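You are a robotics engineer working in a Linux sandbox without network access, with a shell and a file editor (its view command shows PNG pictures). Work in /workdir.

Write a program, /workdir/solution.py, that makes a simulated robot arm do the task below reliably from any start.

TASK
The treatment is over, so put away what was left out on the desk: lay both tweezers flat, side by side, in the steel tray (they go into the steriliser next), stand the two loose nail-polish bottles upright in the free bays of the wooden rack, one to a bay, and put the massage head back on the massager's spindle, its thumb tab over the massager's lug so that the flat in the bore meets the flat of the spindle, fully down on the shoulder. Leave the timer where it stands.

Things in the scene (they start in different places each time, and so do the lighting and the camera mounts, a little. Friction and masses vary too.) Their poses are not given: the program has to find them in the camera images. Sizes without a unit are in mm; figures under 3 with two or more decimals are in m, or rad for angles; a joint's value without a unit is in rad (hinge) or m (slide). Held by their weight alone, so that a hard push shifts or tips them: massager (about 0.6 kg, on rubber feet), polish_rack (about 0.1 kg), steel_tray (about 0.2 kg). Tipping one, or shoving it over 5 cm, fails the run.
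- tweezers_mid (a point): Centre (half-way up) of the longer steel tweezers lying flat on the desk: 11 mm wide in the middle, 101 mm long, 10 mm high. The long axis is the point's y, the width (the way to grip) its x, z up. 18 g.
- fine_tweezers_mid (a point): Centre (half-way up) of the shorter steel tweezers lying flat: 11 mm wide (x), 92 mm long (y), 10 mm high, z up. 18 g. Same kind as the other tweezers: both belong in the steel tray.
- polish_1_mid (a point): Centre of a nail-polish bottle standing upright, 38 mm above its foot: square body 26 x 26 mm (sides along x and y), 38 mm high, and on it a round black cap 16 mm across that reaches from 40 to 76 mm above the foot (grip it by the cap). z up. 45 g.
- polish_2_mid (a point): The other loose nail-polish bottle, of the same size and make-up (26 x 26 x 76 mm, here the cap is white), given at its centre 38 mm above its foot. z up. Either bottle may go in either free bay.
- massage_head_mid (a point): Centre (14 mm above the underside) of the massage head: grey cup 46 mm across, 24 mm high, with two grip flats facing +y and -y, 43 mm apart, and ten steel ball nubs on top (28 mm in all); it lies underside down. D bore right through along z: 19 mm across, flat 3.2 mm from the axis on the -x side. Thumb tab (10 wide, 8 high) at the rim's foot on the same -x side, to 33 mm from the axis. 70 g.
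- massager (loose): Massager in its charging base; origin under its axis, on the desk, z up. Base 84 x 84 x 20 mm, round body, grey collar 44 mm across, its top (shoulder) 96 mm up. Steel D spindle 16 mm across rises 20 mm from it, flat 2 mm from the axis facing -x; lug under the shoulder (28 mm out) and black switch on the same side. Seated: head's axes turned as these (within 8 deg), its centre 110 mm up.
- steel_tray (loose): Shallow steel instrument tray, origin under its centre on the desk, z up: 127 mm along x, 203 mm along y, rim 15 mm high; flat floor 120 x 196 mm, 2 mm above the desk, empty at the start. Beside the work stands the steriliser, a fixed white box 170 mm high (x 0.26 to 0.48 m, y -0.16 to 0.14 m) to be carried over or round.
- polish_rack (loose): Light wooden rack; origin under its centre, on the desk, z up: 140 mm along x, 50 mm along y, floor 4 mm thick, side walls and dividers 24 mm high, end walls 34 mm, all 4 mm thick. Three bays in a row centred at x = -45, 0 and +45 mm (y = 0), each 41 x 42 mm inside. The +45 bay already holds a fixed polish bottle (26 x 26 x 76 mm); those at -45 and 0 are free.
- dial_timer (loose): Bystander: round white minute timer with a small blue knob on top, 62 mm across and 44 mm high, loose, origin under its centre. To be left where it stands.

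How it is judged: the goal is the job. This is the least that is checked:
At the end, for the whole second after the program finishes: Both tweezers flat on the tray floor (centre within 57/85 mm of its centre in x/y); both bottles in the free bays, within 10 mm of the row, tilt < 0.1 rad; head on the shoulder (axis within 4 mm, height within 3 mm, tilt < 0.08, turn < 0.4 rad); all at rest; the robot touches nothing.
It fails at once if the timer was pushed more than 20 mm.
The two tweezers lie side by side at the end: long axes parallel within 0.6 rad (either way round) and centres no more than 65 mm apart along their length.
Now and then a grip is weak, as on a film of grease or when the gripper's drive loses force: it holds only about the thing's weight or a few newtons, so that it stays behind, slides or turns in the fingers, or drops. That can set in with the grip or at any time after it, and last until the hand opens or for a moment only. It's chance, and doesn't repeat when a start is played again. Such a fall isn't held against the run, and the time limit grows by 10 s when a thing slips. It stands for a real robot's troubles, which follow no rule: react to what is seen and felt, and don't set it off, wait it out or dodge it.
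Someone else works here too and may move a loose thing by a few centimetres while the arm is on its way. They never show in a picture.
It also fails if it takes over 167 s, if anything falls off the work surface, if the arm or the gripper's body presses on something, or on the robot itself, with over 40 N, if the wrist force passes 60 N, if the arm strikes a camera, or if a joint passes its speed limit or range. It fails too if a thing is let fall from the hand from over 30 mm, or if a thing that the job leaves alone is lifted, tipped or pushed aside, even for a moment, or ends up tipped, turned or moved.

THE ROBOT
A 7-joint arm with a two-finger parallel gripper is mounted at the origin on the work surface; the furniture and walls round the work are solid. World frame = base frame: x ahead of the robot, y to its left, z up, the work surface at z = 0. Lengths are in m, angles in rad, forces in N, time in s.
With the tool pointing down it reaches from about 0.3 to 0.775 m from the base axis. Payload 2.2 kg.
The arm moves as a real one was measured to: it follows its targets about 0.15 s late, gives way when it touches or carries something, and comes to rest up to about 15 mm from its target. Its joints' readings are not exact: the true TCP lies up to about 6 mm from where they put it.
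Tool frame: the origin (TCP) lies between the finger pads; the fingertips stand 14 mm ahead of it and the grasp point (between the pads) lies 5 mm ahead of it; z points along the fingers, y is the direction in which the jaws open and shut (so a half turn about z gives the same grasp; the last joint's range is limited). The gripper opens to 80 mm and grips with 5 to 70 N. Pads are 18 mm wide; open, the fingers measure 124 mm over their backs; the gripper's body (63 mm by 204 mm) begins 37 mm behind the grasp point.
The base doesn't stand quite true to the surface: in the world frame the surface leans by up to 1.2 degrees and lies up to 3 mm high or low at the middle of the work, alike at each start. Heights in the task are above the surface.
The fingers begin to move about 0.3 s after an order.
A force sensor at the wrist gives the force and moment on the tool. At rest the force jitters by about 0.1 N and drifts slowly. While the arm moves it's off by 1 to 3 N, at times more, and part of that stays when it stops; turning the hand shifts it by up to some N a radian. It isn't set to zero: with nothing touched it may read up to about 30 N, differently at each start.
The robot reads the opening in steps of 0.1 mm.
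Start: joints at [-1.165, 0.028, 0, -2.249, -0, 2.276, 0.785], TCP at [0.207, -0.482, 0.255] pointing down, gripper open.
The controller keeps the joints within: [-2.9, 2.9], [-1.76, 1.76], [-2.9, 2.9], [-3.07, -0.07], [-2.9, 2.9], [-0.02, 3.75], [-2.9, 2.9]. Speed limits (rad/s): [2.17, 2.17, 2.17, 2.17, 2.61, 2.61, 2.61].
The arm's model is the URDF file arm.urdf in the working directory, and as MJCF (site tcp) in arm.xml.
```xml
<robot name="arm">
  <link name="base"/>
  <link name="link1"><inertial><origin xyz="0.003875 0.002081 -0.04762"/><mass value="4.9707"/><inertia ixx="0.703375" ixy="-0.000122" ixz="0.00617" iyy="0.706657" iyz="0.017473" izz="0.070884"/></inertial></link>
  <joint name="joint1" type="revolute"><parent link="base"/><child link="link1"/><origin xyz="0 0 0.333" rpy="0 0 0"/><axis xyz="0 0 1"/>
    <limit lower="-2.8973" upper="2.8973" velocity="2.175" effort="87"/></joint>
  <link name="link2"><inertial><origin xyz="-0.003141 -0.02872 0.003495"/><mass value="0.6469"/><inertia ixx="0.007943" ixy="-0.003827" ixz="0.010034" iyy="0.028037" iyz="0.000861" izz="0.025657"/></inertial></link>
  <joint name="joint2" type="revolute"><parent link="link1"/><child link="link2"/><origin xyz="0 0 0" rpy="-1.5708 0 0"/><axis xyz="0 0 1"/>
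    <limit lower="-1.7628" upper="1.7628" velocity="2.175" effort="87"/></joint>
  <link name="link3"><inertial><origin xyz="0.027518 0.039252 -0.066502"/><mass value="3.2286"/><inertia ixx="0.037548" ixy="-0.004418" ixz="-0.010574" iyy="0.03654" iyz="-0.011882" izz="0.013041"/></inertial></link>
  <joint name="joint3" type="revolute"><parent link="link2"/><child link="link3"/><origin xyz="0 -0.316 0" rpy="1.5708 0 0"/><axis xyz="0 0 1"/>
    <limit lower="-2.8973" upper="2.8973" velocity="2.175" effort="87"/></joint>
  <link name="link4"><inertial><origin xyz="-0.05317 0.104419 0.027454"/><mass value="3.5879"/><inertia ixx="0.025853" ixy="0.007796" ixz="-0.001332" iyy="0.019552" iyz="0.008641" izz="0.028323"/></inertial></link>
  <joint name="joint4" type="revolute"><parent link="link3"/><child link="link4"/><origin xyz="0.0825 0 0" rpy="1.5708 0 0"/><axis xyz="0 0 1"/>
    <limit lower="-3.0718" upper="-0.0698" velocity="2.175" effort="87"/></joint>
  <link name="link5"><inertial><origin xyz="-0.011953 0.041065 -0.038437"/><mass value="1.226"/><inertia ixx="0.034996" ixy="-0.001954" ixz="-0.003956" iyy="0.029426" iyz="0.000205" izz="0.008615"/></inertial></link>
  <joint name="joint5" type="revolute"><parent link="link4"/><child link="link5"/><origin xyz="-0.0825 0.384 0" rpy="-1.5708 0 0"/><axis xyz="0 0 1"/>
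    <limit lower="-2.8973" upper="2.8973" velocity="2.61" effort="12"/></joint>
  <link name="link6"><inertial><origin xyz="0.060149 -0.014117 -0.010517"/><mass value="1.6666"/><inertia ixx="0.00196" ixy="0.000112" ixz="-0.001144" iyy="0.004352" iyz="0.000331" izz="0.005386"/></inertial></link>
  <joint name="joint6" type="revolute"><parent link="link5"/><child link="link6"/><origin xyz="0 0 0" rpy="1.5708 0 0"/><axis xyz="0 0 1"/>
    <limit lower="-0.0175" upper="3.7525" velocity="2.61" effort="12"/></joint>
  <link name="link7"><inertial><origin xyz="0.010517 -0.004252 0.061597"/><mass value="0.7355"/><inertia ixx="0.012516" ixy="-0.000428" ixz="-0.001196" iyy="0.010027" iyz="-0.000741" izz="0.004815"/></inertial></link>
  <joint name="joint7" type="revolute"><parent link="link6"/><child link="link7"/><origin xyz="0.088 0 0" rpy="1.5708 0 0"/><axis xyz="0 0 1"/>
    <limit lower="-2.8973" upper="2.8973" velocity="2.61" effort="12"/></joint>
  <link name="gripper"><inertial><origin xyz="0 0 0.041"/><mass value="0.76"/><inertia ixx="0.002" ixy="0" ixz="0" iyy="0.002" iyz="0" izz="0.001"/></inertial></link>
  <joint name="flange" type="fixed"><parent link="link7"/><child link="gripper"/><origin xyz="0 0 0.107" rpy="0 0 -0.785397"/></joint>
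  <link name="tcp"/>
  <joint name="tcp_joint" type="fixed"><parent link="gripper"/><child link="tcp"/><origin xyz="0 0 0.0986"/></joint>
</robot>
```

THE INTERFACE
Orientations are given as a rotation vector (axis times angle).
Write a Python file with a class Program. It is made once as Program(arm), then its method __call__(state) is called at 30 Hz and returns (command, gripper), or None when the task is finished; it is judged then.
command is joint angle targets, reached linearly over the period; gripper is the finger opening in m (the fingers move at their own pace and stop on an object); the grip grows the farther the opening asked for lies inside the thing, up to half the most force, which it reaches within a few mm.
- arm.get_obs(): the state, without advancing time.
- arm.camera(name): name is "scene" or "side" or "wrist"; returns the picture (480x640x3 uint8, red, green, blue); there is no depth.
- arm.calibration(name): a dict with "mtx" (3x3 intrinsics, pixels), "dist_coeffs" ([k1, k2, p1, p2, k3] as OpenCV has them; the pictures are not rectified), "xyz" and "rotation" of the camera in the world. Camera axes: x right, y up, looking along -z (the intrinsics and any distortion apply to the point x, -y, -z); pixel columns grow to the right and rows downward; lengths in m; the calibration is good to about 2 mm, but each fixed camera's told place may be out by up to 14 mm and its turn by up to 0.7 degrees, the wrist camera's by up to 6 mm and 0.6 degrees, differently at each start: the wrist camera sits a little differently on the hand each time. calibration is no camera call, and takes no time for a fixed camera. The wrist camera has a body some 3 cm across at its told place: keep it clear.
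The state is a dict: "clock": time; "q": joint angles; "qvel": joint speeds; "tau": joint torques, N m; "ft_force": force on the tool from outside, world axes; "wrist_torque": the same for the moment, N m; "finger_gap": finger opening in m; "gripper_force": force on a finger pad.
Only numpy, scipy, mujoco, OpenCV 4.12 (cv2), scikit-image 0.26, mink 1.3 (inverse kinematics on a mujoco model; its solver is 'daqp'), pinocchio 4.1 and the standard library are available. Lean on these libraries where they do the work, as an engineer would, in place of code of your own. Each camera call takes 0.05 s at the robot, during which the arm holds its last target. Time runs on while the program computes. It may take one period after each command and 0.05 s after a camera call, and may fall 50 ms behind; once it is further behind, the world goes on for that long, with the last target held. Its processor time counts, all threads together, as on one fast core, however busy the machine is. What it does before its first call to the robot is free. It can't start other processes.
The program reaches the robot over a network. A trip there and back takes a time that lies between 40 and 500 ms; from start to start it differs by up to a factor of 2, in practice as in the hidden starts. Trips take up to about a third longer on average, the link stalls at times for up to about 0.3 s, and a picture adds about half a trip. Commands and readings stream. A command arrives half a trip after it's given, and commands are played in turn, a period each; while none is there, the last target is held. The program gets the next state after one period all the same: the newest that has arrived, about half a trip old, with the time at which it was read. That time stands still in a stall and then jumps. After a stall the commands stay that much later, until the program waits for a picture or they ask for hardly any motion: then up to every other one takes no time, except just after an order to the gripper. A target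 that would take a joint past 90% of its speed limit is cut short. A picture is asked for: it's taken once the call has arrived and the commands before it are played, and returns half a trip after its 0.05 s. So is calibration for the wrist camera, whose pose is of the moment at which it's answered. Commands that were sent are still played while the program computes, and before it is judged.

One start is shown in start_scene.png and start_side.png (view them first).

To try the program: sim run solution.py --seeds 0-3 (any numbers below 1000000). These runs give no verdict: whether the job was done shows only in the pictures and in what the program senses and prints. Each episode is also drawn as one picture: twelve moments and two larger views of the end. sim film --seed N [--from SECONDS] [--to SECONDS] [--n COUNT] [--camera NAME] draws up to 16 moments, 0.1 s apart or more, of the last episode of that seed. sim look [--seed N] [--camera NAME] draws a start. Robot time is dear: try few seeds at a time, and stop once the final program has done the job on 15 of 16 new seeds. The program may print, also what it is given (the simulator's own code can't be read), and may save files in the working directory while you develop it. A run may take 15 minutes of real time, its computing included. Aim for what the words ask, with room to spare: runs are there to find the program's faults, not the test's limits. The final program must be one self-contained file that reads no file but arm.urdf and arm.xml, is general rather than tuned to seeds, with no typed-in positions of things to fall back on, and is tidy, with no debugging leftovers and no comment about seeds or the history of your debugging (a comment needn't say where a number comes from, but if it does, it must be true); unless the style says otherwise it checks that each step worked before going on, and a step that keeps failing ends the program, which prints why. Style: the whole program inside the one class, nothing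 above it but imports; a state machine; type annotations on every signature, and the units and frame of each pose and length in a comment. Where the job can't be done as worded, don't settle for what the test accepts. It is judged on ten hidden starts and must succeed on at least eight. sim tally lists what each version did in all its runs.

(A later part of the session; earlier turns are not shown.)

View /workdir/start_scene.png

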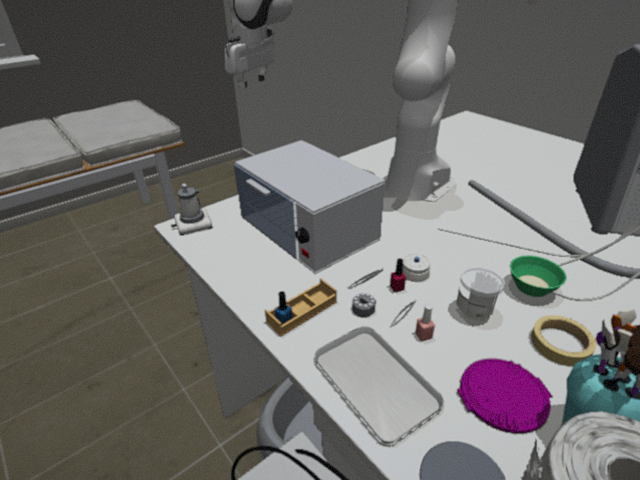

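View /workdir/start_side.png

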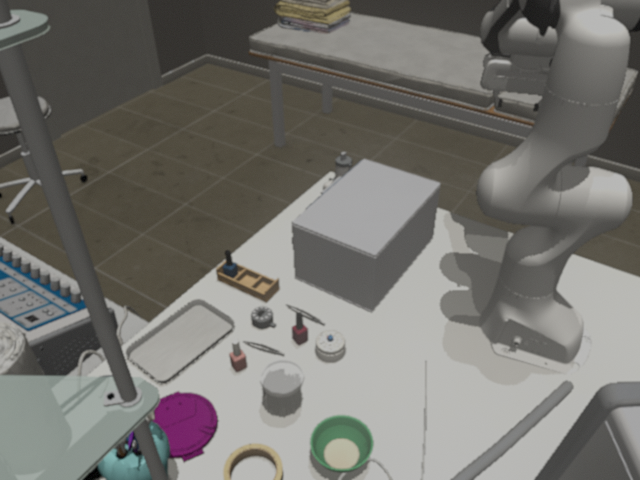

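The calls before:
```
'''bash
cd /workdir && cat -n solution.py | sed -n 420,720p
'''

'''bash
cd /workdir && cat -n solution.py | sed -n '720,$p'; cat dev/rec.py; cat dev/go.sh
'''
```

```text
   420	            offset, strength = self.find_edges(view, pixels, normals, ink, reach)
   421	            local = (points - view.camera[:3, 3]) @ view.camera[:3, :3]
   422	            pull = np.c_[normals, -np.sum(normals * local[:, :2], axis=1) / local[:, 2]]
   423	            pull = pull * self.lens[0, 0] / local[:, 2:] @ view.camera[:3, :3].T  # px per m
   424	            jacobian = np.c_[pull, np.cross(points - pose[:3, 3], pull)]
   425	            change = np.zeros(6)
   426	            for scale in (0.6 * reach, 0.35 * reach, 0.25 * reach):
   427	                weight = 0.3 * strength / (1 + ((offset - jacobian @ change) / scale) ** 2) ** 2
   428	                change = np.linalg.solve(jacobian.T * weight @ jacobian + np.diag(prior),
   429	                                         jacobian.T @ (weight * offset) - prior * moved)
   430	            moved += change
   431	            pose[:3, 3] += change[:3]
   432	            pose[:3, :3] = cv2.Rodrigues(change[3:])[0] @ pose[:3, :3]
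   433	        match = strength * np.exp(-0.5 * ((offset - jacobian @ change) / 0.9) ** 2)
   434	        return SimpleNamespace(pose=pose, score=match.mean(), seen=seen, support=np.sum(match - 0.3))
   435	
   436	    def best_fit(self, view: View, parts: list[Part], guesses: Sequence[Array], spread: Sequence[float],
   437	                 reaches: Sequence[int] = (7, 5, 3, 2)) -> SimpleNamespace:
   438	        """The best supported fit from several guessed poses."""
   439	        return max((self.fit(view, parts, guess, spread, reaches) for guess in guesses), key=attrgetter("support"))
   440	
   441	    def calibrate_mount(self, image: Array, gap: float) -> None:
   442	        """Corrects the camera's told place on the hand by fitting the finger pads, whose place is known."""
   443	        view = self.make_view(image, np.eye(4), gap)  # here the hand frame stands in for the desk frame
   444	        view.hidden = []
   445	        parts = self.pad_shape(gap)
   446	        pads = self.fit(view, parts, self.sweep(view, parts, np.eye(4), [0.0081] * 3, 0.0008), [0.005] * 6, (6, 4, 3, 2, 2))
   447	        if pads.score < 0.62:
   448	            raise RuntimeError("the finger pads were not found in the wrist picture")
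   449	        self.mount = np.linalg.inv(pads.pose) @ self.mount
   450	
   451	    # ================================ finding things ================================
   452	
   453	    def top_view_peaks(self, view: View, kind: str, centre: Array, reach: float) -> list[tuple[float, Array]]:
   454	        """The best (match, pose) pairs of a kind's top view within reach (m) of a centre (m, desk frame)."""
   455	        pixel, yaws, layers = self.templates[kind]
   456	        half = len(layers[0][1][0]) // 2
   457	        low = np.maximum(centre[:2] - reach, self.DESK_AREA[0::2])
   458	        high = np.maximum(np.minimum(centre[:2] + reach, self.DESK_AREA[1::2]), low + pixel)
   459	        xs, ys = (a + np.arange(-half, (b - a) / pixel + half + 1) * pixel for a, b in zip(low, high))
   460	        visible = np.ones((480, 640), np.uint8)
   461	        for hull in view.hidden:
   462	            cv2.fillConvexPoly(visible, np.round(hull).astype(np.int32), 0)
   463	        picture = view.tones[..., 2] if kind == "rack" else np.log(view.tones[..., 0] + 15)
   464	        grain = pixel * self.lens[0, 0] / (view.camera[2, 3] - layers[0][0])  # picture px per top-view px
   465	        picture = cv2.GaussianBlur(picture, (0, 0), 0.5 if kind == "tweezers" else 0.4 * grain)
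   466	        match = 0.0
   467	        for height, templates in layers:
   468	            points = np.stack(np.broadcast_arrays(xs, ys[:, None], height), axis=-1)
   469	            where = self.project(view, points).astype(np.float32)
   470	            clear = cv2.erode(cv2.remap(visible, where, None, cv2.INTER_NEAREST), self.disc(2))
   471	            image = cv2.remap(picture, where, None, cv2.INTER_LINEAR, borderMode=cv2.BORDER_REPLICATE)
   472	            if kind == "tweezers":  # thin dark lines, with the hollow between the blades filled in
   473	                lines = cv2.morphologyEx(image, cv2.MORPH_BLACKHAT, self.disc(0.0075 / pixel))
   474	                field = np.clip((lines - np.median(lines) - 0.02) / 0.04, 0, 1) * clear
   475	                field = cv2.morphologyEx(field, cv2.MORPH_CLOSE, self.disc(0.0045 / pixel))
   476	            else:
   477	                field = self.edge_field(image, kind, 0.025) * clear[..., None]
   478	            match = match + np.array([cv2.matchTemplate(field, t, cv2.TM_CCORR) for t in templates]) / len(layers)
   479	        best, peaks = match.max(axis=0), []
   480	        for _ in range(3):
   481	            _, value, _, (column, row) = cv2.minMaxLoc(best)
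   482	            position = (*(low + np.array([column, row]) * pixel), 0.0)
   483	            peaks.append((value, self.pose_of(position, yaws[match[:, row, column].argmax()])))
   484	            cv2.circle(best, (column, row), round(0.02 / pixel), -1.0, -1)
   485	        return peaks
   486	
   487	    def chroma(self, view: View) -> tuple[Array, Array]:
   488	        """Log red/green and log green/blue of each pixel, relative to the white of the desk."""
   489	        red, green, blue = cv2.split(cv2.log(cv2.GaussianBlur(view.smooth, (0, 0), 1.0) + 12))
   490	        grey = view.tones[::8, ::8, 0]
   491	        desk = grey >= np.percentile(grey, 60)
   492	        return tuple(ratio - np.median(ratio[::8, ::8][desk]) for ratio in (red - green, green - blue))
   493	
   494	    def blobs(self, view: View, mask: Array, height: float, sizes: tuple[float, float]) -> list[Array]:
   495	        """Poses on the desk under the patches of a mask whose area (m^2) at this height (m) is in range."""
   496	        mask = cv2.morphologyEx(mask.astype(np.uint8), cv2.MORPH_OPEN, self.disc(2))
   497	        _, _, stats, centres = cv2.connectedComponentsWithStats(cv2.morphologyEx(mask, cv2.MORPH_CLOSE, self.disc(3)))
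   498	        poses = []
   499	        for area, centre in zip(stats[1:, cv2.CC_STAT_AREA], centres[1:]):
   500	            point = self.unproject(view, centre, height)
   501	            depth = (point - view.camera[:3, 3]) @ view.camera[:3, 2]
   502	            on_desk = np.all((point[:2] > self.DESK_AREA[0::2]) & (point[:2] < self.DESK_AREA[1::2]))
   503	            if on_desk and sizes[0] < area * (depth / self.lens[0, 0]) ** 2 < sizes[1]:
   504	                poses.append(self.pose_of((*point[:2], 0.0)))
   505	        return poses
   506	
   507	    def detect(self, view: View, kind: str, centre: Array, reach: float) -> list[SimpleNamespace]:
   508	        """All convincing sightings of a kind within reach (m) of a centre (m, desk frame), best first."""
   509	        self.mask_others(view, kind)
   510	        parts, sightings = self.shapes[kind], []
   511	        flat = (0.01, 0.01, 0.0, 0.0, 0.0, 0.3)  # m, rad: how far a first guess may be out
   512	        if kind == "bottle":
   513	            redness, yellowness = self.chroma(view)
   514	            mask = (redness > 0.17) & (yellowness < 0.45 * redness) & (yellowness > -0.65 * redness)
   515	            for spot in self.blobs(view, mask, 0.020, (200e-6, 2200e-6)):
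   516	                if np.linalg.norm(spot[:2, 3] - centre[:2]) < reach:
   517	                    guesses = [spot @ self.pose_of((0, 0, 0), yaw) for yaw in (-0.5, 0.0, 0.5)]
   518	                    sightings.append(self.best_fit(view, parts, guesses, flat, (10, 7, 4, 2)))
   519	        elif kind == "timer":
   520	            redness, yellowness = self.chroma(view)
   521	            for spot in self.blobs(view, (redness < -0.15) & (yellowness < -0.17), 0.038, (50e-6, 330e-6)):
   522	                round_it = self.project(view, self.placed(spot, self.loft((self.circle(17), (33,)))))
   523	                ring = cv2.remap(view.tones, round_it[None].astype(np.float32), None, cv2.INTER_LINEAR)[0]
   524	                score = np.mean((ring[:, 0] > 40) & (np.abs(ring[:, 2] - np.median(view.tones[::8, ::8, 2])) < 0.07))
   525	                sightings.append(SimpleNamespace(pose=spot, score=score, seen=1.0))
   526	        elif kind == "tweezers":
   527	            for value, pose in self.top_view_peaks(view, kind, centre, reach):
   528	                offsets = [np.linalg.solve(other.pose, pose)[:2, 3] for other in sightings]
   529	                if not any(abs(along) < 0.08 and abs(across) < 0.014 for along, across in offsets):
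   530	                    sightings.append(SimpleNamespace(pose=pose, score=value, seen=1.0))
   531	        else:
   532	            peaks = self.top_view_peaks(view, kind, centre, reach)
   533	            guesses = [pose for value, pose in peaks if value > max(0.15, 0.7 * peaks[0][0])]
   534	            if guesses:
   535	                sightings.append(self.refine(view, kind, guesses))
   536	        clutter = np.array(self.KEEP_OUT)
   537	        sightings = [s for s in sightings if s.score > self.LEAST_SCORE[kind] and s.seen > 0.45 and not
   538	                     np.all((s.pose[:2, 3] > clutter[:, 0:4:2]) & (s.pose[:2, 3] < clutter[:, 1:4:2] - 0.015), axis=1).any()]
   539	        return sorted(sightings, key=attrgetter("score"), reverse=True)
   540	
   541	    def refine(self, view: View, kind: str, guesses: list[Array]) -> SimpleNamespace:
   542	        """Fits the best of the coarse poses and settles which way round the thing stands."""
   543	        parts = self.shapes[kind]
   544	        spread = (0.01, 0.01, 0.0, 0.0, 0.0, 0.15)  # m, rad
   545	        if kind == "massager":
   546	            found = self.best_fit(view, parts[:3], guesses, (*spread[:5], 0.0))
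   547	        else:
   548	            if kind != "head":
   549	                guesses = [self.sweep(view, parts, guess @ self.pose_of((0, 0, 0), turn), (0.014, 0.014, 0.0), 0.0012)
   550	                           for guess in guesses for turn in (-0.035, 0.0, 0.035)]
   551	            found = self.best_fit(view, parts, guesses, spread)
   552	        if kind == "rack":  # its +x bay holds the blue bottle
   553	            redness, _ = self.chroma(view)
   554	            bays = np.array([self.loft((self.oblong(20, 20, 5) + (x, 0), (20, 36))) for x in (45, -45)])
   555	            where = self.project(view, self.placed(found.pose, bays)).astype(np.float32)
   556	            taken, free = np.percentile(cv2.remap(redness, where, None, cv2.INTER_LINEAR), 25, axis=1)
   557	            if min(taken, free) > -0.1:
   558	                found.score = 0.0
   559	            return self.fit(view, parts, found.pose @ self.pose_of((0, 0, 0), np.pi), spread) if free < taken else found
   560	        if kind in ("head", "massager") and found.score > 0.2:
   561	            symmetry = 10 if kind == "head" else 4  # of the ring of nubs, of the square base
   562	            fine = np.linspace(-0.1, 0.1, 3) if kind == "head" else np.linspace(-0.8, 0.8, 25)
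   563	            for turns in (fine, np.arange(symmetry) * 2 * np.pi / symmetry, (-0.04, 0.0, 0.04)):
   564	                turned = [found.pose @ self.pose_of((0, 0, 0), turn) for turn in turns]
   565	                found = self.best_fit(view, parts, turned, spread, (4, 2))
   566	            if kind == "massager":  # let it lean, so that the camera's own small tilt does not displace the spindle
   567	                spread = (0.01, 0.01, 0.0005, 0.006, 0.006, 0.15)
   568	            found = self.fit(view, parts, found.pose, spread, (3, 2, 2))
   569	        return found
   570	
   571	    def update(self, view: View, thing: Thing, reach: float = 0.07, strictness: float = 1.0) -> bool:
   572	        """Looks for a thing within reach (m) of where it was, and notes where it is now."""
   573	        mates = [other.pose for other in self.things if other.kind == thing.kind and other is not thing]
   574	        for sighting in self.detect(view, thing.kind, thing.pose[:3, 3], reach):
   575	            if sighting.score < strictness * self.LEAST_SCORE[thing.kind]:
   576	                break
   577	            if any(self.apart(sighting.pose, pose) < 0.02 for pose in mates):
   578	                continue
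   579	            before, thing.pose = thing.pose, sighting.pose
   580	            if thing.kind == "tray" and before[:2, 0] @ thing.pose[:2, 0] < 0:  # it looks the same either way round
   581	                thing.pose = thing.pose @ self.pose_of((0, 0, 0), np.pi)
   582	            for content in self.things:
   583	                if content.done and self.HOME[content.kind] == thing.kind:
   584	                    content.pose = thing.pose @ np.linalg.solve(before, content.pose)
   585	            return True
   586	        return False
   587	
   588	    def update_neighbours(self, view: View) -> None:
   589	        """Checks on the other things that are in full view, as any of them may have been moved."""
   590	        for thing in self.things:
   591	            points = self.placed(thing.pose, np.vstack([part[0] for part in self.shapes[thing.kind]]))
   592	            pixels = self.project(view, points)
   593	            shown = np.all((pixels > 0) & (pixels < (640, 480)), axis=1)
   594	            for hull in view.fingers:
   595	                shown &= ~self.within(hull, pixels, 0.0)
   596	            if thing is not self.job and not thing.done and shown.mean() > 0.9:
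   597	                self.update(view, thing, 0.055, 1.3)
   598	
   599	    def see_in_hand(self, view: View) -> None:
   600	        """Measures how the gripped bottle or head sits between the pads, as it may have slid or turned."""
   601	        kind = self.job.kind
   602	        pivot = np.linalg.inv(self.held)[:3] @ (0.0, 0.0, -0.005, 1.0)  # m: grasp point in the thing's frame
   603	        parts = [(points - pivot, ink, material) for points, ink, material in self.shapes[kind]]
   604	        local = SimpleNamespace(camera=self.mount, tones=view.tones, hidden=view.fingers)  # in the hand frame
   605	        before = self.held @ self.pose_of(pivot)
   606	        firm = (0.002, 0.001, 0.0002, 0.005, 0.01, 0.03)  # m, rad: how far out it may be if nothing slid
   607	        found = self.fit(local, parts, self.sweep(local, parts, before, (0.003, 0.001, 0.0), 0.0005), firm, (4, 3, 2, 2))
   608	        slides = np.arange(-0.012, 0.03, 0.004) if kind == "bottle" else np.arange(-0.008, 0.017, 0.003)  # m
   609	        guesses = [self.pose_of(before[:3, 3] - (0, 0, slide), (0, turn, 0)) @ self.pose_of(-before[:3, 3]) @ before
   610	                   for slide in slides for turn in ((0.0,) if found.score > 0.7 else (-0.3, -0.15, 0.0, 0.15, 0.3))]
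   611	        loose = (0.001, 0.001, 0.004, 0.01, 0.08, 0.05)
   612	        slid = self.fit(local, parts, self.best_fit(local, parts, guesses, loose, (6, 3)).pose, loose, (3, 2, 2))
   613	        if slid.score > found.score + 0.12:
   614	            found = slid
   615	        if found.score < 0.35:
   616	            raise RuntimeError(f"cannot make out the {kind} in the fingers")
   617	        self.held = found.pose @ self.pose_of(-pivot)
   618	
   619	    # ================================ the arm and the room it needs ================================
   620	
   621	    def build_arm(self) -> None:
   622	        """Kinematics. The elbow is kept in the arm's own plane, so each stance has one set of joint angles."""
   623	        self.model = mujoco.MjModel.from_xml_path("arm.xml")
   624	        self.model.opt.gravity[:] = 0.0  # the arm's controller carries the weight
   625	        self.data = mujoco.MjData(self.model)
   626	        self.configuration = mink.Configuration(self.model)
   627	        self.tcp_task = mink.FrameTask("tcp", "site", position_cost=1.0, orientation_cost=0.3)
   628	        self.elbow_task = mink.PostureTask(self.model, cost=[0, 0, 0.3, 0, 0, 0, 0])
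   629	        self.elbow_task.set_target(np.zeros(7))
   630	        self.limits = [mink.ConfigurationLimit(self.model, min_distance_from_limits=0.08)]
   631	
   632	    def in_desk_frame(self, position: Array, matrix: Array) -> Array:
   633	        """Pose from a position (m) and a flat rotation matrix in the base frame."""
   634	        pose = np.eye(4)
   635	        pose[:3, :3], pose[:3, 3] = matrix.reshape(3, 3), position
   636	        return np.linalg.solve(self.desk, pose)
   637	
   638	    def hand_at(self, joints: Array) -> Array:
   639	        """Pose of the hand frame at these joint angles (rad)."""
   640	        self.data.qpos[:] = joints
   641	        mujoco.mj_kinematics(self.model, self.data)
   642	        return self.in_desk_frame(self.data.site_xpos[0], self.data.site_xmat[0]) @ self.FLIP
   643	
   644	    def hand_pose(self) -> Array:
   645	        """Pose of the hand frame by the newest reading."""
   646	        return self.hand_at(self.obs["q"] + self.JOINT_OFFSET)
   647	
   648	    def stance_pose(self, stance: Array) -> Array:
   649	        """Pose of the hand frame at a stance."""
   650	        return self.pose_of(stance[:3], stance[3]) @ self.pose_of((0, 0, 0), (0, stance[4], 0))
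   651	
   652	    def stance_of(self, hand: Array) -> Array:
   653	        """Stance of a hand pose, with the yaw in the one turn that the last joint can reach."""
   654	        yaw, pitch, _ = Rotation.from_matrix(hand[:3, :3]).as_euler("ZYX")
   655	        middle = np.arctan2(hand[1, 3], hand[0, 3]) + np.pi / 4
   656	        return np.array([*hand[:3, 3], middle + self.wrap(yaw - middle), pitch])
   657	
   658	    def solve(self, stance: Array, near: Array | None = None) -> Array:
   659	        """True joint angles (rad) for a stance, starting from nearby ones if there are any."""
   660	        bearing = np.arctan2(stance[1], stance[0])
   661	        fresh = [bearing, 0.3, 0.0, -2.2, 0.0, 2.5, np.clip(bearing + np.pi / 4 - stance[3], -2.8, 2.8)]
   662	        self.configuration.update(np.array(fresh) if near is None else near)
   663	        self.tcp_task.set_target(mink.SE3.from_matrix(self.desk @ self.stance_pose(stance) @ self.FLIP))
   664	        for _ in range(12):
   665	            step = mink.solve_ik(self.configuration, [self.tcp_task, self.elbow_task], 1.0, "daqp", 1e-6, limits=self.limits)
   666	            self.configuration.integrate_inplace(step, 1.0)
   667	            if np.abs(step).max() < 0.003:
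   668	                break
   669	        return self.configuration.q
   670	
   671	    def solid(self, size: Sequence[float], centre: Sequence[float], turn: Sequence[float] | float = 0.0) -> Solid:
   672	        """A box (three full sizes) or a cylinder along z (diameter, length) about a centre; all in mm."""
   673	        form = mujoco.mjtGeom.mjGEOM_BOX if len(size) == 3 else mujoco.mjtGeom.mjGEOM_CYLINDER
   674	        return self.pose_of(np.array(centre) / 1000, turn), np.array([*size, 0.0][:3]) / 2000, int(form)
   675	
   676	    def build_solids(self) -> None:
   677	        """Envelopes for the clearance checks (mm, each in the frame of its thing or link)."""
   678	        solid, across = self.solid, (np.pi / 2, 0.0, 0.0)
   679	        self.solids = {
   680	            "bottle": [solid((26, 26, 38), (0, 0, 19)), solid((16, 38), (0, 0, 57))],
   681	            "head": [solid((46, 28), (0, 0, 14)), solid((12, 10, 8), (-27, 0, 4))],
   682	            "tweezers": [solid((101, 11, 10), (0, 0, 5))],
   683	            "timer": [solid((62, 40), (0, 0, 20)), solid((16, 44), (0, 0, 22))],
   684	            "massager": [solid((86, 86, 20), (0, 0, 10)), solid((60, 76), (0, 0, 58)), solid((16, 20), (0, 0, 106))],
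   685	            "rack": [solid((140, 50, 34), (0, 0, 17)), solid((38, 42), (45, 0, 21)), solid((18, 80), (45, 0, 40))],
   686	            "tray": [*(solid((4, 203, 15), (x, 0, 7.5)) for x in (-62, 62)),
   687	                     *(solid((127, 4, 15), (0, y, 7.5)) for y in (-100, 100))],
   688	            "link5": [solid((106, 130), (0, 65, 0), across), solid((110, 260), (0, 10, -130))],
   689	            "link6": [solid((104, 100), (0, 0, 6)), solid((90, 133), (88, 15, 0), across)],
   690	            "link7": [solid((90, 56), (0, 0, 79))],
   691	        }
   692	        self.fixtures = [solid(np.array([x1 - x0, y1 - y0, top]) * 1000, np.array([x0 + x1, y0 + y1, top]) * 500)
   693	                         for x0, x1, y0, y1, top in self.KEEP_OUT]
   694	        self.pair_model = mujoco.MjModel.from_xml_string(
   695	            "<mujoco><worldbody><geom size='1'/><geom size='1'/></worldbody></mujoco>")
   696	        self.pair_data = mujoco.MjData(self.pair_model)
   697	
   698	    def solids_of(self, name: str, pose: Array) -> list[Solid]:
   699	        """The envelope of a thing or link at a pose."""
   700	        return [(pose @ local, size, form) for local, size, form in self.solids[name]]
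   701	
   702	    def obstacles(self, *ignored: Thing | None) -> list[Solid]:
   703	        """Everything that stands on the desk, but for the ignored things."""
   704	        return self.fixtures + [solid for thing in self.things if all(thing is not other for other in ignored)
   705	                                for solid in self.solids_of(thing.kind, thing.pose)]
   706	
   707	    def gap_between(self, first: list[Solid], second: list[Solid], enough: float) -> float:
   708	        """Least distance (m) between two sets of solids, negative if they overlap, and at most `enough`."""
   709	        bounds = []
   710	        for solids in (first, second):
   711	            poses = np.array([pose for pose, _, _ in solids])
   712	            sizes = np.array([size if size[2] else size[[0, 0, 1]] for _, size, _ in solids])
   713	            bounds.append((poses[:, :3, 3], np.einsum("nij,nj->ni", np.abs(poses[:, :3, :3]), sizes)))
   714	        (centre_a, extent_a), (centre_b, extent_b) = bounds
   715	        rough = (np.abs(centre_a[:, None] - centre_b) - extent_a[:, None] - extent_b).max(axis=2)
   716	        least = enough
   717	        for i, j in np.argwhere(rough < enough):
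   718	            for geom, (pose, size, form) in enumerate((first[i], second[j])):
   719	                self.pair_model.geom_type[geom], self.pair_model.geom_size[geom] = form, size
   720	                self.pair_data.geom_xpos[geom], self.pair_data.geom_xmat[geom] = pose[:3, 3], pose[:3, :3].ravel()
```

```text
   720	                self.pair_data.geom_xpos[geom], self.pair_data.geom_xmat[geom] = pose[:3, 3], pose[:3, :3].ravel()
   721	            exact = (mujoco.mj_geomDistance(self.pair_model, self.pair_data, 0, 1, enough, None)
   722	                     or mujoco.mj_geomDistance(self.pair_model, self.pair_data, 1, 0, enough, None))
   723	            least = min(least, max(exact, rough[i, j]))  # MuJoCo gives a false zero for some pairs of boxes
   724	        return least
   725	
   726	    def robot_solids(self, joints: Array, opening: float, load: Array | None) -> list[Solid]:
   727	        """Wrist, hand, camera and fingers at these joint angles (rad) and this opening (m), and the job's
   728	        thing too if its pose in the hand frame is given as the load."""
   729	        hand = self.hand_at(joints)
   730	        local = [self.solid((63, 204, 67), (0, 0, 65.5)), self.solid((36, 36), self.mount[:3, 3] * 1000)]  # mm, hand frame
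   731	        for side in (1, -1):
   732	            local += [self.solid((19, 15, 24), (0, side * (500 * opening + 7.5), -2)),
   733	                      self.solid((21, 24, 22), (0, side * (500 * opening + 12), 21))]
   734	        robot = [(hand @ pose, size, form) for pose, size, form in local]
   735	        for link in ("link5", "link6", "link7"):
   736	            body = self.data.body(link)
   737	            robot += self.solids_of(link, self.in_desk_frame(body.xpos, body.xmat))
   738	        return robot if load is None else robot + self.solids_of(self.job.kind, hand @ load)
   739	
   740	    def reaches(self, joints: Array, stance: Array) -> bool:
   741	        """Whether these joint angles (rad) bring the hand to the stance."""
   742	        return np.abs(self.hand_at(joints) - self.stance_pose(stance)).max() < 0.002
   743	
   744	    def clearance(self, stance: Array, opening: float, obstacles: list[Solid], load: Array | None = None) -> float:
   745	        """Room (m, up to 12 mm) round the robot at a stance and opening (m); -1 if it cannot get there."""
   746	        joints = self.solve(stance)
   747	        if not self.reaches(joints, stance):
   748	            return -1.0
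   749	        return self.gap_between(self.robot_solids(joints, opening, load), obstacles, 0.012)
   750	
   751	    # ================================ moving ================================
   752	
   753	    def command(self) -> Array:
   754	        """Joint targets (rad, as the arm reads them). The arm is a spring with dry friction, so the target
   755	        leads the wanted angles by the stretch that overcomes friction, damping, inertia and sag."""
   756	        self.data.qpos[:] = self.joints
   757	        mujoco.mj_forward(self.model, self.data)
   758	        jacobian, torque = np.zeros((6, 7)), np.zeros(7)
   759	        mujoco.mj_jacBody(self.model, self.data, jacobian[:3], jacobian[3:], self.model.body("gripper").id)
   760	        stiffness = np.diag(self.JOINT_SPRING) + jacobian.T * self.FLANGE_SPRING @ jacobian
   761	        damping = np.diag(self.JOINT_DAMPING) + jacobian.T * self.FLANGE_DAMPING @ jacobian
   762	        weight = self.SAG + (self.WEIGHT[self.job.kind] if self.held is not None else 0.0)
   763	        mujoco.mj_mulM(self.model, self.data, torque, self.motion[1])
   764	        torque += damping @ self.motion[0] + self.FRICTION * self.drive + weight * jacobian[2]
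   765	        torque += self.TORQUE_BIAS + self.TORQUE_SWING * np.sin(self.joints[0])
   766	        return self.joints - self.JOINT_OFFSET + np.linalg.solve(stiffness, torque)
   767	
   768	    def timed(self, waypoints: Sequence[Array], speed: float) -> Array:
   769	        """Stances, one per period, from the present one through the waypoints at a top speed (m/s)."""
   770	        points = np.array([self.stance, *waypoints], float)
   771	        legs = np.diff(points, axis=0)
   772	        twist = np.abs(legs[:, 3] - np.diff(np.arctan2(points[:, 1], points[:, 0])))
   773	        length = np.linalg.norm(legs[:, :3], axis=1)
   774	        duration = np.max([length / speed, twist / min(1.6, 8 * speed), np.abs(legs[:, 4]) / min(0.8, 5 * speed),
   775	                           np.full(len(legs), 0.01)], axis=0)
   776	        times = np.append(0.0, np.cumsum(duration))
   777	        ramp = 2 * round(np.clip(speed / 0.9, 0.1, 0.35) * self.RATE / 2) + 1  # periods to reach the speed
   778	        clock = np.arange(-(ramp // 2) - 2, times[-1] * self.RATE + ramp // 2 + 3) / self.RATE
   779	        path = np.column_stack([np.interp(clock, times, column) for column in points.T])
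   780	        for size in (ramp, 5):
   781	            path = uniform_filter1d(path, size, axis=0, mode="nearest")
   782	        return path
   783	
   784	    def holding(self) -> bool:
   785	        """Whether the fingers still stand as far apart as the job's thing is wide."""
   786	        return self.obs["finger_gap"] > self.WIDTH[self.job.kind] - 0.004
   787	
   788	    def tick(self) -> Steps:
   789	        """Lets one period pass, watching the grip."""
   790	        yield
   791	        if self.held is not None and not self.holding():
   792	            raise RuntimeError(f"the {self.job.kind} slipped out of the fingers")
   793	        if self.state == "lift" and self.obs["gripper_force"] < self.FIRM:
   794	            raise RuntimeError("the grip has gone weak")
   795	
   796	    def follow(self, path: Array, limit: float) -> Steps:
   797	        """Sends the hand along a path of stances. Stops and gives False once the force changes by the limit (N)."""
   798	        joints = [self.joints]
   799	        for stance in path:
   800	            joints.append(self.solve(stance, joints[-1]))
   801	        speeds = np.gradient(joints[1:], axis=0) * self.RATE
   802	        motions = np.stack([speeds, np.gradient(speeds, axis=0) * self.RATE], axis=1)
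   803	        force, yaw, free = np.array(self.obs["ft_force"]), self.stance[3], True
   804	        for stance, angles, self.motion in zip(path, joints[1:], motions):
   805	            self.drive = np.clip(self.drive + np.clip((angles - self.joints) / 2e-4, -0.5, 0.5), -1, 1)
   806	            self.stance, self.joints = stance, angles
   807	            yield from self.tick()
   808	            turned = min(abs(stance[3] - yaw), 2.0)  # the sensor's zero shifts as the hand turns
   809	            free = np.linalg.norm(self.obs["ft_force"] - force) < limit + 12 * turned
   810	            if not free:
   811	                break
   812	        self.motion = np.zeros((2, 7))
   813	        return free
   814	
   815	    def move(self, *waypoints: Array, speed: float, limit: float = 14.0) -> Steps:
   816	        """Moves through stances at a speed (m/s). Meeting a force over the limit (N), it backs away and raises."""
   817	        path = self.timed(waypoints, speed)
   818	        if not (yield from self.follow(path, limit)):
   819	            reached = np.linalg.norm(path - self.stance, axis=1).argmin()
   820	            yield from self.follow(self.timed([path[max(reached - 25, 0)]], 0.15), np.inf)
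   821	            raise RuntimeError("the hand met something on its way")
   822	
   823	    def raised(self, stance: Array, height: float) -> Array:
   824	        """The stance with its TCP at another height (m)."""
   825	        return np.array([stance[0], stance[1], height, stance[3], stance[4]])
   826	
   827	    def vantage(self, stance: Array) -> Array:
   828	        """The stance, raised if need be until there is room all round the robot."""
   829	        obstacles = self.obstacles(None if self.held is None else self.job)
   830	        while stance[2] < 0.26 and self.clearance(stance, max(self.opening, self.obs["finger_gap"]), obstacles, self.held) < 0.011:
   831	            stance = self.raised(stance, stance[2] + 0.01)
   832	        return stance
   833	
   834	    def is_free(self, path: Array, obstacles: list[Solid], margin: float) -> bool:
   835	        """Whether a path of stances keeps a margin (m) from the obstacles. Where one of its ends has less
   836	        room than that, the room has to grow as the hand moves sideways from that end."""
   837	        opening, joints = max(self.opening, self.obs["finger_gap"]), self.joints
   838	        ends = [(end, self.gap_between(self.robot_solids(self.solve(end), opening, self.held), obstacles, 0.03))
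   839	                for end in path[[0, -1]]]
   840	        for stance in path[2::2]:
   841	            joints = self.solve(stance, joints)
   842	            needed = min(margin, *(room - 0.002 + 0.3 * np.linalg.norm((stance - end)[[0, 1, 3]] * (1, 1, 0.03))
   843	                                   for end, room in ends))
   844	            room = self.gap_between(self.robot_solids(joints, opening, self.held), obstacles, 0.03)
   845	            if room < needed or not self.reaches(joints, stance):
   846	                return False
   847	        return True
   848	
   849	    def travel(self, target: Array) -> Steps:
   850	        """Goes to a stance by the lowest route that has room to spare, so that a dropped thing falls little.
   851	        Things are carried round the front of the steriliser; the empty hand goes over it."""
   852	        start, loaded = self.stance, self.held is not None
   853	        speed = 0.25 if loaded else 0.3  # m/s
   854	        obstacles = self.obstacles(self.job if loaded else None)
   855	        tall = [(pose, size + (0.025, 0.025 * bool(size[2]), 0.0), form)  # widened, as they may have been moved unseen
   856	                for pose, size, form in obstacles[len(self.fixtures):] if pose[2, 3] > 0.035]
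   857	        _, _, y0, y1, _ = self.KEEP_OUT[0]
   858	        corners = [np.array([self.LANE_X, y, 0.0, 0.0, 0.0]) for y in (y0 - 0.03, y1 + 0.03)
   859	                   if loaded and (start[1] - y) * (target[1] - y) < 0 and abs(start[1] - target[1]) > 0.25]
   860	        corners = corners if start[1] < target[1] else corners[::-1]
   861	        routes = [] if corners else [[target]]
   862	        for height in np.arange(max(start[2], target[2]), 0.32, 0.02):
   863	            first, last = (corners or [target])[0], (corners or [start])[-1]
   864	            for share in (0.3, 0.0):  # climbing while under way, or on the spot
   865	                level = [start + share * (first - start), *corners, target + share * (last - target)]
   866	                routes.append([*(self.raised(stance, height) for stance in level), target])
   867	        for wary, route in product((bool(tall), False), routes):
   868	            path = self.timed(route, speed)
   869	            if self.is_free(path, obstacles, 0.02) and (not wary or self.is_free(path, tall, 0.008)):
   870	                yield from self.move(*route, speed=speed)
   871	                return
   872	        raise RuntimeError("no free way to the next stance")
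   873	
   874	    def settle(self) -> Steps:
   875	        """Waits until the readings show that the commands have been played and the arm has stopped."""
   876	        start = calm = self.obs["clock"]
   877	        while self.obs["clock"] < min(max(start + self.trip + 0.1, calm + 0.06), start + 2.0):
   878	            yield from self.tick()
   879	            if np.abs(self.obs["qvel"]).max() > 0.012:
   880	                calm = self.obs["clock"]
   881	
   882	    def picture(self) -> Steps:
   883	        """Gives a wrist picture taken with the arm at rest; the newest reading then belongs to it."""
   884	        for _ in range(5):
   885	            for _ in range(9):
   886	                yield from self.tick()
   887	            asked = self.obs["clock"]
   888	            image = self.arm.camera("wrist")
   889	            self.obs = self.arm.get_obs()
   890	            self.trip += 0.3 * (np.clip((self.obs["clock"] - asked - 0.05) / 1.5, 0.05, 0.7) - self.trip)
   891	            if np.abs(self.obs["qvel"]).max() < 0.012:
   892	                break
   893	        return image
   894	
   895	    def look(self) -> Steps:
   896	        """Gives a view from where the hand is."""
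   897	        image = yield from self.picture()
   898	        return self.make_view(image, self.hand_pose(), self.obs["finger_gap"])
   899	
   900	    def touch_down(self, height: float, speed: float = 0.02) -> Steps:
   901	        """Lowers the hand at a speed (m/s) until it is felt to bear on something, which is expected with the
   902	        TCP at this height (m). Gives the TCP's height (m) at the contact. A weakly gripped thing slides
   903	        in the fingers instead, and cannot be felt."""
   904	        free = self.obs["ft_force"][2]
   905	        for beyond in (0.002, 0.005, 0.008):  # m
   906	            yield from self.follow(self.timed([self.raised(self.stance, height - beyond)], speed), 2.5)
   907	            yield from self.settle()
   908	            sliding = beyond > 0.002 and self.held is not None and self.obs["gripper_force"] < self.FIRM
   909	            if self.obs["ft_force"][2] - free > 1.0 or sliding:
   910	                return self.hand_pose()[2, 3]
   911	        raise RuntimeError("felt nothing where there should be a surface")
   912	
   913	    def set_fingers(self, opening: float) -> Steps:
   914	        """Sets the opening (m) and waits until the fingers are there or grip something."""
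   915	        self.opening, start = opening, self.obs["clock"]
   916	        closing = opening < self.obs["finger_gap"]
   917	        deadline = start + self.trip + 0.9 + abs(opening - self.obs["finger_gap"]) / 0.1
   918	        while self.obs["clock"] < deadline and abs(self.obs["finger_gap"] - opening) > 0.003:
   919	            if closing and self.obs["gripper_force"] > 25:
   920	                break
   921	            yield
   922	
   923	    # ================================ planning ================================
   924	
   925	    def home_of(self, thing: Thing) -> Thing:
   926	        """The rack, massager or tray that a thing belongs in."""
   927	        return next(other for other in self.things if other.kind == self.HOME[thing.kind])
   928	
   929	    def plan_grasp(self, thing: Thing) -> SimpleNamespace:
   930	        """The roomiest way to grip a thing from above, with little turning of the hand."""
   931	        # TCP along the thing's x and above its underside (m), hand's yaw on the thing (rad), opening (m); best first
   932	        shifts, heights, turns, openings = {
   933	            "bottle": ((0.0,), (0.060,), (0.0,), (0.044, 0.034)),
   934	            "head": ((0.0, 0.005, -0.005), (0.019, 0.026), (0.0,), (0.064, 0.055)),
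   935	            "tweezers": ((0.0, 0.01, -0.01), (self.TIP,), (0.0, 0.2, -0.2), (0.036, 0.026))}[thing.kind]
   936	        obstacles, home, options = self.obstacles(thing), self.home_of(thing), []
   937	        for quarter in range(0, 4, 1 if thing.kind == "bottle" else 2):
   938	            for shift, height, turn, opening in product(shifts, heights, turns, openings):
< truncated lines 220-321 >
...kind == "tweezers" and np.linalg.norm(self.off_steriliser(self.job)) < 0.112:
  1041	                    return "nudge"
  1042	        raise RuntimeError("there is no room to grip it")
  1043	
  1044	    def hover(self, stance: Array) -> Steps:
  1045	        """Goes to a stance above the job's thing and finds it afresh, since it may have been moved."""
  1046	        yield from self.travel(stance)
  1047	        view = yield from self.look()
  1048	        if not self.update(view, self.job):
  1049	            raise RuntimeError("it is not where it was")
  1050	        self.update_neighbours(view)
  1051	
  1052	    def approach(self) -> Steps:
  1053	        """Brings the hand straight above the thing, ready to grip it."""
  1054	        self.opening = self.grip.opening
  1055	        for _ in range(3):
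  1056	            yield from self.hover(self.raised(self.grip.stance, self.job.pose[2, 3] + self.HEIGHT[self.job.kind] + 0.055))
  1057	            self.grip = self.plan_grasp(self.job)
  1058	            self.opening = self.grip.opening
  1059	            if self.grip.room <= 0.0005:
  1060	                return "choose"
  1061	            if np.linalg.norm(self.grip.stance[:2] - self.stance[:2]) < 0.015 and abs(self.grip.stance[3] - self.stance[3]) < 0.3:
  1062	                return "grasp"
  1063	        raise RuntimeError("it does not stay in one place")
  1064	
  1065	    def nudge(self) -> Steps:
  1066	        """Slides tweezers that lie too near the steriliser for the hand's body out into the open."""
  1067	        self.opening = 0.016
  1068	        for _ in range(3):
  1069	            yield from self.hover(self.raised(self.plan_nudge().start, 0.075))
  1070	            if self.plan_grasp(self.job).room > 0.003:
  1071	                return "choose"
  1072	            plan = self.plan_nudge()
  1073	            if np.linalg.norm(plan.start[:2] - self.stance[:2]) < 0.015:
  1074	                break
  1075	        if plan.room < -0.002:
  1076	            raise RuntimeError("there is no room to get behind it")
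  1077	        yield from self.move(self.raised(plan.start, 0.045), plan.start, speed=0.06, limit=6.0)
  1078	        yield from self.move(plan.end, speed=0.05, limit=8.0)
  1079	        hand = self.stance_pose(plan.end)
  1080	        self.job.pose = hand @ self.pose_of((0.015, -plan.aside, -plan.end[2]), np.pi / 2)
  1081	        clear = self.stance_of(hand @ self.pose_of((-0.004, 0, 0.012)))
  1082	        yield from self.move(clear, self.raised(clear, 0.07), speed=0.12)
  1083	        return "choose"
  1084	
  1085	    def grasp(self) -> Steps:
  1086	        """Comes down round the thing and closes the fingers."""
  1087	        kind, stance = self.job.kind, self.grip.stance
  1088	        above = self.raised(stance, self.job.pose[2, 3] + self.HEIGHT[kind] + self.TIP + 0.02)
  1089	        if kind == "tweezers":  # they are so low that the fingertips feel for the surface first
  1090	            yield from self.move(above, self.raised(stance, stance[2] + 0.007), speed=0.07, limit=6.0)
  1091	            height = yield from self.touch_down(stance[2])
  1092	            if height > stance[2] + 0.005:
  1093	                raise RuntimeError("a finger came down on something")
  1094	            yield from self.move(self.raised(stance, height + 0.001), speed=0.03)
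  1095	        else:
  1096	            yield from self.move(above, stance, speed=0.06, limit=5.0)
  1097	        yield from self.set_fingers(0.0)
  1098	        gap, force = self.obs["finger_gap"], self.obs["gripper_force"]
  1099	        if abs(gap - self.WIDTH[kind]) > 0.003 or force < self.FIRM:
  1100	            raise RuntimeError(f"poor grip: {gap * 1000:.1f} mm, {force:.0f} N")
  1101	        held = np.linalg.solve(self.hand_pose(), self.job.pose)
  1102	        turn = self.yaw_of(held) if kind == "bottle" else np.pi * round(self.yaw_of(held) / np.pi)
  1103	        self.held = self.pose_of((held[0, 3], 0.0, held[2, 3]), turn)  # the pads centre it and square up flats
  1104	        return "lift"
  1105	
  1106	    def lift(self) -> Steps:
  1107	        """Lifts the thing a little and checks that it has come along without sliding."""
  1108	        before = self.held
  1109	        yield from self.move(self.raised(self.stance, self.stance[2] + 0.028), speed=0.08)
  1110	        view = yield from self.look()
  1111	        if self.job.kind != "tweezers":
  1112	            self.see_in_hand(view)
  1113	        if before[2, 3] - self.held[2, 3] > 0.005 or self.held[2, 2] < np.cos(0.15):
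  1114	            raise RuntimeError("it has slid in the fingers")
  1115	        return "carry"
  1116	
  1117	    def put_back(self) -> Steps:
  1118	        """Sets a badly held thing down where it came from, to grip it anew."""
  1119	        yield from self.follow(self.timed([self.grip.stance], 0.035), 3.0)
  1120	        yield from self.settle()
  1121	        self.held = None
  1122	        return "back_off"
  1123	
  1124	    def carry(self) -> Steps:
  1125	        """Brings the thing over its home, and looks at both."""
  1126	        home = self.home_of(self.job)
  1127	        if self.apart(self.hand_pose(), self.goal) < 0.02:  # after a failed try: straight up and out
  1128	            yield from self.move(self.raised(self.stance, max(self.stance[2], 0.15)), speed=0.06)
  1129	        for _ in range(3):
  1130	            yield from self.travel(self.lookout(self.plan_goal()[3]))
  1131	            view = yield from self.look()
  1132	            if self.job.kind != "tweezers":
  1133	                self.see_in_hand(view)
  1134	            if not (self.update(view, home) or self.update(view, home, 0.15)):
  1135	                raise RuntimeError(f"cannot see the {home.kind}")
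  1136	            if np.linalg.norm(self.lookout(self.stance[3])[:2] - self.stance[:2]) < 0.015:
  1137	                return "place"
  1138	        raise RuntimeError("its home does not stay in one place")
  1139	
  1140	    def place(self) -> Steps:
  1141	        """Lowers the thing into its place until it is felt to rest there, at the right height."""
  1142	        kind, stance = self.job.kind, self.plan_goal()
  1143	        if kind == "head":
  1144	            probe = (0.0, 0.0, 0.0009, -0.0009)[self.tries["place head"]]  # m, the way the camera sees worst
  1145	            stance[:2] += probe * np.array([np.cos(stance[3]), np.sin(stance[3])])
  1146	            entry = stance[2] + self.SPINDLE_TOP - self.SHOULDER  # m, TCP height as the bore meets the spindle
  1147	            yield from self.move(self.raised(stance, max(self.stance[2], entry + 0.02)),
  1148	                                 self.raised(stance, entry + 0.009), speed=0.06, limit=6.0)
  1149	            aim = stance.copy()
  1150	            for height in (0.006, 0.004, 0.0025):  # m above the spindle: trim out what friction leaves
  1151	                yield from self.settle()
  1152	                error = stance[:2] - self.hand_pose()[:2, 3]
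  1153	                if np.linalg.norm(error) < 0.0004:
  1154	                    break
  1155	                aim[:2] += error
  1156	                yield from self.move(self.raised(aim, entry + height), speed=0.02, limit=6.0)
  1157	        else:
  1158	            over = self.raised(stance, max(stance[2] + 0.06, self.stance[2] - 0.02 * (kind == "tweezers")))
  1159	            yield from self.move(over, self.raised(stance, stance[2] + 0.05), speed=0.15)
  1160	            yield from self.move(self.raised(stance, stance[2] + 0.008), speed=0.06, limit=5.0)
  1161	        height = yield from self.touch_down(stance[2], 0.015 if kind == "head" else 0.02)
  1162	        if kind == "head":  # a weak grip would let the hand sink without the head
  1163	            self.see_in_hand((yield from self.look()))
  1164	            height = stance[2] + (self.hand_pose() @ self.held)[2, 3] - self.goal[2, 3]
  1165	        if height > stance[2] + {"bottle": 0.012, "head": 0.003, "tweezers": 0.012}[kind]:
  1166	            raise RuntimeError(f"it came to rest {(height - stance[2]) * 1000:.0f} mm too high")
  1167	        return "release"
  1168	
  1169	    def release(self) -> Steps:
  1170	        """Lets go and draws the fingers up clear of the thing."""
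  1171	        self.held, self.job.pose = None, self.goal
  1172	        yield from self.set_fingers(self.WIDTH[self.job.kind] + 0.014)
  1173	        if self.obs["finger_gap"] < self.WIDTH[self.job.kind] + 0.006:
  1174	            raise RuntimeError("the fingers did not open")
  1175	        top = self.goal[2, 3] + self.HEIGHT[self.job.kind]
  1176	        yield from self.move(self.raised(self.stance, max(self.stance[2], top + self.TIP + 0.022)), speed=0.12)
  1177	        return "verify"
  1178	
  1179	    def verify(self) -> Steps:
  1180	        """Looks whether the thing lies in its place."""
  1181	        kind, stance = self.job.kind, self.stance_of(self.stance_pose(self.stance) @ self.pose_of((-0.02, 0, 0.02)))
  1182	        self.opening = 0.06
  1183	        yield from self.travel(self.vantage(self.raised(stance, max(stance[2], 0.09))))
  1184	        view = yield from self.look()
  1185	        if kind == "tweezers":
  1186	            found = self.update(view, self.job, 0.035)
  1187	            turn = self.wrap(self.yaw_of(self.job.pose) - self.yaw_of(self.goal), np.pi)
  1188	            good = found and self.apart(self.job.pose, self.goal) < 0.02 and abs(turn) < 0.25
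  1189	        else:
  1190	            spread = (0.004, 0.004, 0.002, 0.02, 0.02, 0.1)  # m, rad
  1191	            guess = self.sweep(view, self.shapes[kind], self.goal, (0.009, 0.009, 0.0), 0.0008)
  1192	            found = self.fit(view, self.shapes[kind], guess, spread, (5, 3, 2, 2))
  1193	            offset = np.linalg.solve(self.goal, found.pose)
  1194	            slack = (0.009, 0.009, 0.005) if kind == "bottle" else (0.003, 0.003, 0.002)  # m, goal's frame
  1195	            good = found.score > 0.35 and np.all(np.abs(offset[:3, 3]) < slack) and offset[2, 2] > np.cos(0.07)
  1196	            self.job.pose = found.pose if good else self.goal
  1197	        if not good:
  1198	            raise RuntimeError("it is not seen in its place")
  1199	        self.job.done = True
  1200	        print(f"{self.obs['clock']:.1f} s: {self.job.name} is in its place.")
  1201	        return "choose"
  1202	
  1203	    def back_off(self) -> Steps:
  1204	        """Opens the fingers, which hold nothing aloft, and rises clear."""
  1205	        yield from self.set_fingers(self.WIDTH[self.job.kind] + 0.014)
  1206	        yield from self.move(self.raised(self.stance, max(self.stance[2], self.HEIGHT[self.job.kind] + 0.055)), speed=0.12)
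  1207	        return "search"
  1208	
  1209	    def search(self) -> Steps:
  1210	        """Looks for the job's thing: from here, from above where it was last, then all over the desk."""
  1211	        self.opening = 0.08
  1212	        x, y = self.job.pose[:2, 3]
  1213	        for stance in (None, (x, y, 0.22, 0.0, 0.0), *self.SURVEY[::-1]):
  1214	            if stance is not None:
  1215	                yield from self.travel(np.array(stance))
  1216	            view = yield from self.look()
  1217	            if self.update(view, self.job) or self.update(view, self.job, 0.45, 1.2):
  1218	                return "choose"
  1219	        raise RuntimeError("it is nowhere to be seen")


# ---- development recorder (not part of the solution) ----
import pickle, time, os
_Base = Program
class Program(_Base):
    def __init__(s, arm):
        s.log=[]; s.shots=[]; s.notes=[]; s.tag=f'{int(time.time()*10)%10**7}_{os.getpid()}'; print('saved',s.tag)
        super().__init__(arm); s.told=s.mount.copy(); s.last=None; s.t0=0; s.line=''
    def picture(s):
        im=yield from super().picture()
        s.shots.append(dict(im=im,obs=dict(s.obs),state=s.state,job=s.job and s.job.name,held=s.held,goal=s.goal,things=[dict(vars(t)) for t in s.things],stance=s.stance))
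        return im
    def detect(s,view,kind,centre,reach):
        r=super().detect(view,kind,centre,reach); s.line+=f' [{kind[:4]} '+' '.join(f'{x.pose[0,3]*1000:.0f},{x.pose[1,3]*1000:.0f},{s.yaw_of(x.pose):.2f}:{x.score:.2f}' for x in r)+']'; return r
    def see_in_hand(s,view):
        super().see_in_hand(view); h=s.held; s.line+=f' [held {h[0,3]*1000:.1f},{h[1,3]*1000:.1f},{h[2,3]*1000:.1f} y{s.yaw_of(h):.2f} p{h[0,2]:.3f}:{s.lastfit.score:.2f}]'
    def fit(s,*a,**k):
        s.lastfit=super().fit(*a,**k); return s.lastfit
    def touch_down(s,h,*a):
        r=yield from super().touch_down(h,*a); s.line+=f' [touch {(r-h)*1000:+.1f}]'; return r
    def update_neighbours(s,v):
        l=s.line; b=[t.pose for t in s.things]; super().update_neighbours(v); s.line=l+''.join(f' <{t.name} moved {s.apart(t.pose,p)*1000:.0f}>' for t,p in zip(s.things,b) if s.apart(t.pose,p)>.004)
    def save(s):
        pickle.dump(dict(log=s.log,shots=s.shots,mount=s.mount,told=s.told,lens=s.lens,dist=s.distortion),open(f'dev/runs/{s.tag}.pkl','wb')); print('saved',s.tag)
    def recover(s,t):
        r=super().recover(t); s.save() if os.environ.get('X') else 0; return r
    def __call__(s,st):
        prev=s.state
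        try: r=super().__call__(st)
        except Exception:
            import traceback; print(traceback.format_exc()); r=None
        if s.state!=prev or r is None:
            if prev=='verify' and s.lastfit is not None:
                o=np.linalg.solve(s.goal,s.lastfit.pose); s.line+=f' [fit {o[0,3]*1000:.1f},{o[1,3]*1000:.1f},{o[2,3]*1000:.1f} y{s.yaw_of(o):.2f}:{s.lastfit.score:.2f}]'
            if prev in('approach',): s.line+=f' room {s.grip.room*1000:.0f} yaw {s.grip.stance[3]:.2f}'
            if prev=='grasp': s.line+=f" gap {st['finger_gap']*1000:.1f} F {st['gripper_force']:.0f}"
            print(f"  {prev} {st['clock']-s.t0:.1f}{s.line}"); s.t0=st['clock']; s.line=''
        if s.held is not None and (st['gripper_force']<15)!=getattr(s,'weak',False): s.weak=st['gripper_force']<15; print(f"  ** force {st['gripper_force']:.1f} at {st['clock']:.1f} in {s.state}")
        if s.held is None: s.weak=False
        s.log.append((dict(st),None if r is None else r[0],s.joints.copy(),s.stance.copy(),s.opening,s.state))
        if r is None or len(s.log)%150==0: s.save() if r is None else pickle.dump(dict(log=s.log,shots=s.shots,mount=s.mount,told=s.told,lens=s.lens,dist=s.distortion),open(f'dev/runs/{s.tag}.pkl','wb'))
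        return r
#!/bin/bash
cd /workdir; cat solution.py dev/rec.py > dev/dbg.py
sim run dev/dbg.py --seeds $1 | tee dev/last.txt
python - <<'P'
import re,os,time
for blk in re.split(r'(?m)^(?=seed \d+: )',open('dev/last.txt').read()):
    m=re.match(r'seed (\d+):',blk); t=re.findall(r'saved (\S+)',blk)
    if m:
        n=f'dev/runs/s{m[1]}_{time.strftime("%d%H%M%S")}'; open(n+'.txt','w').write(blk)
        if t: os.rename(f'dev/runs/{t[-1]}.pkl',n+'.pkl')
P
```

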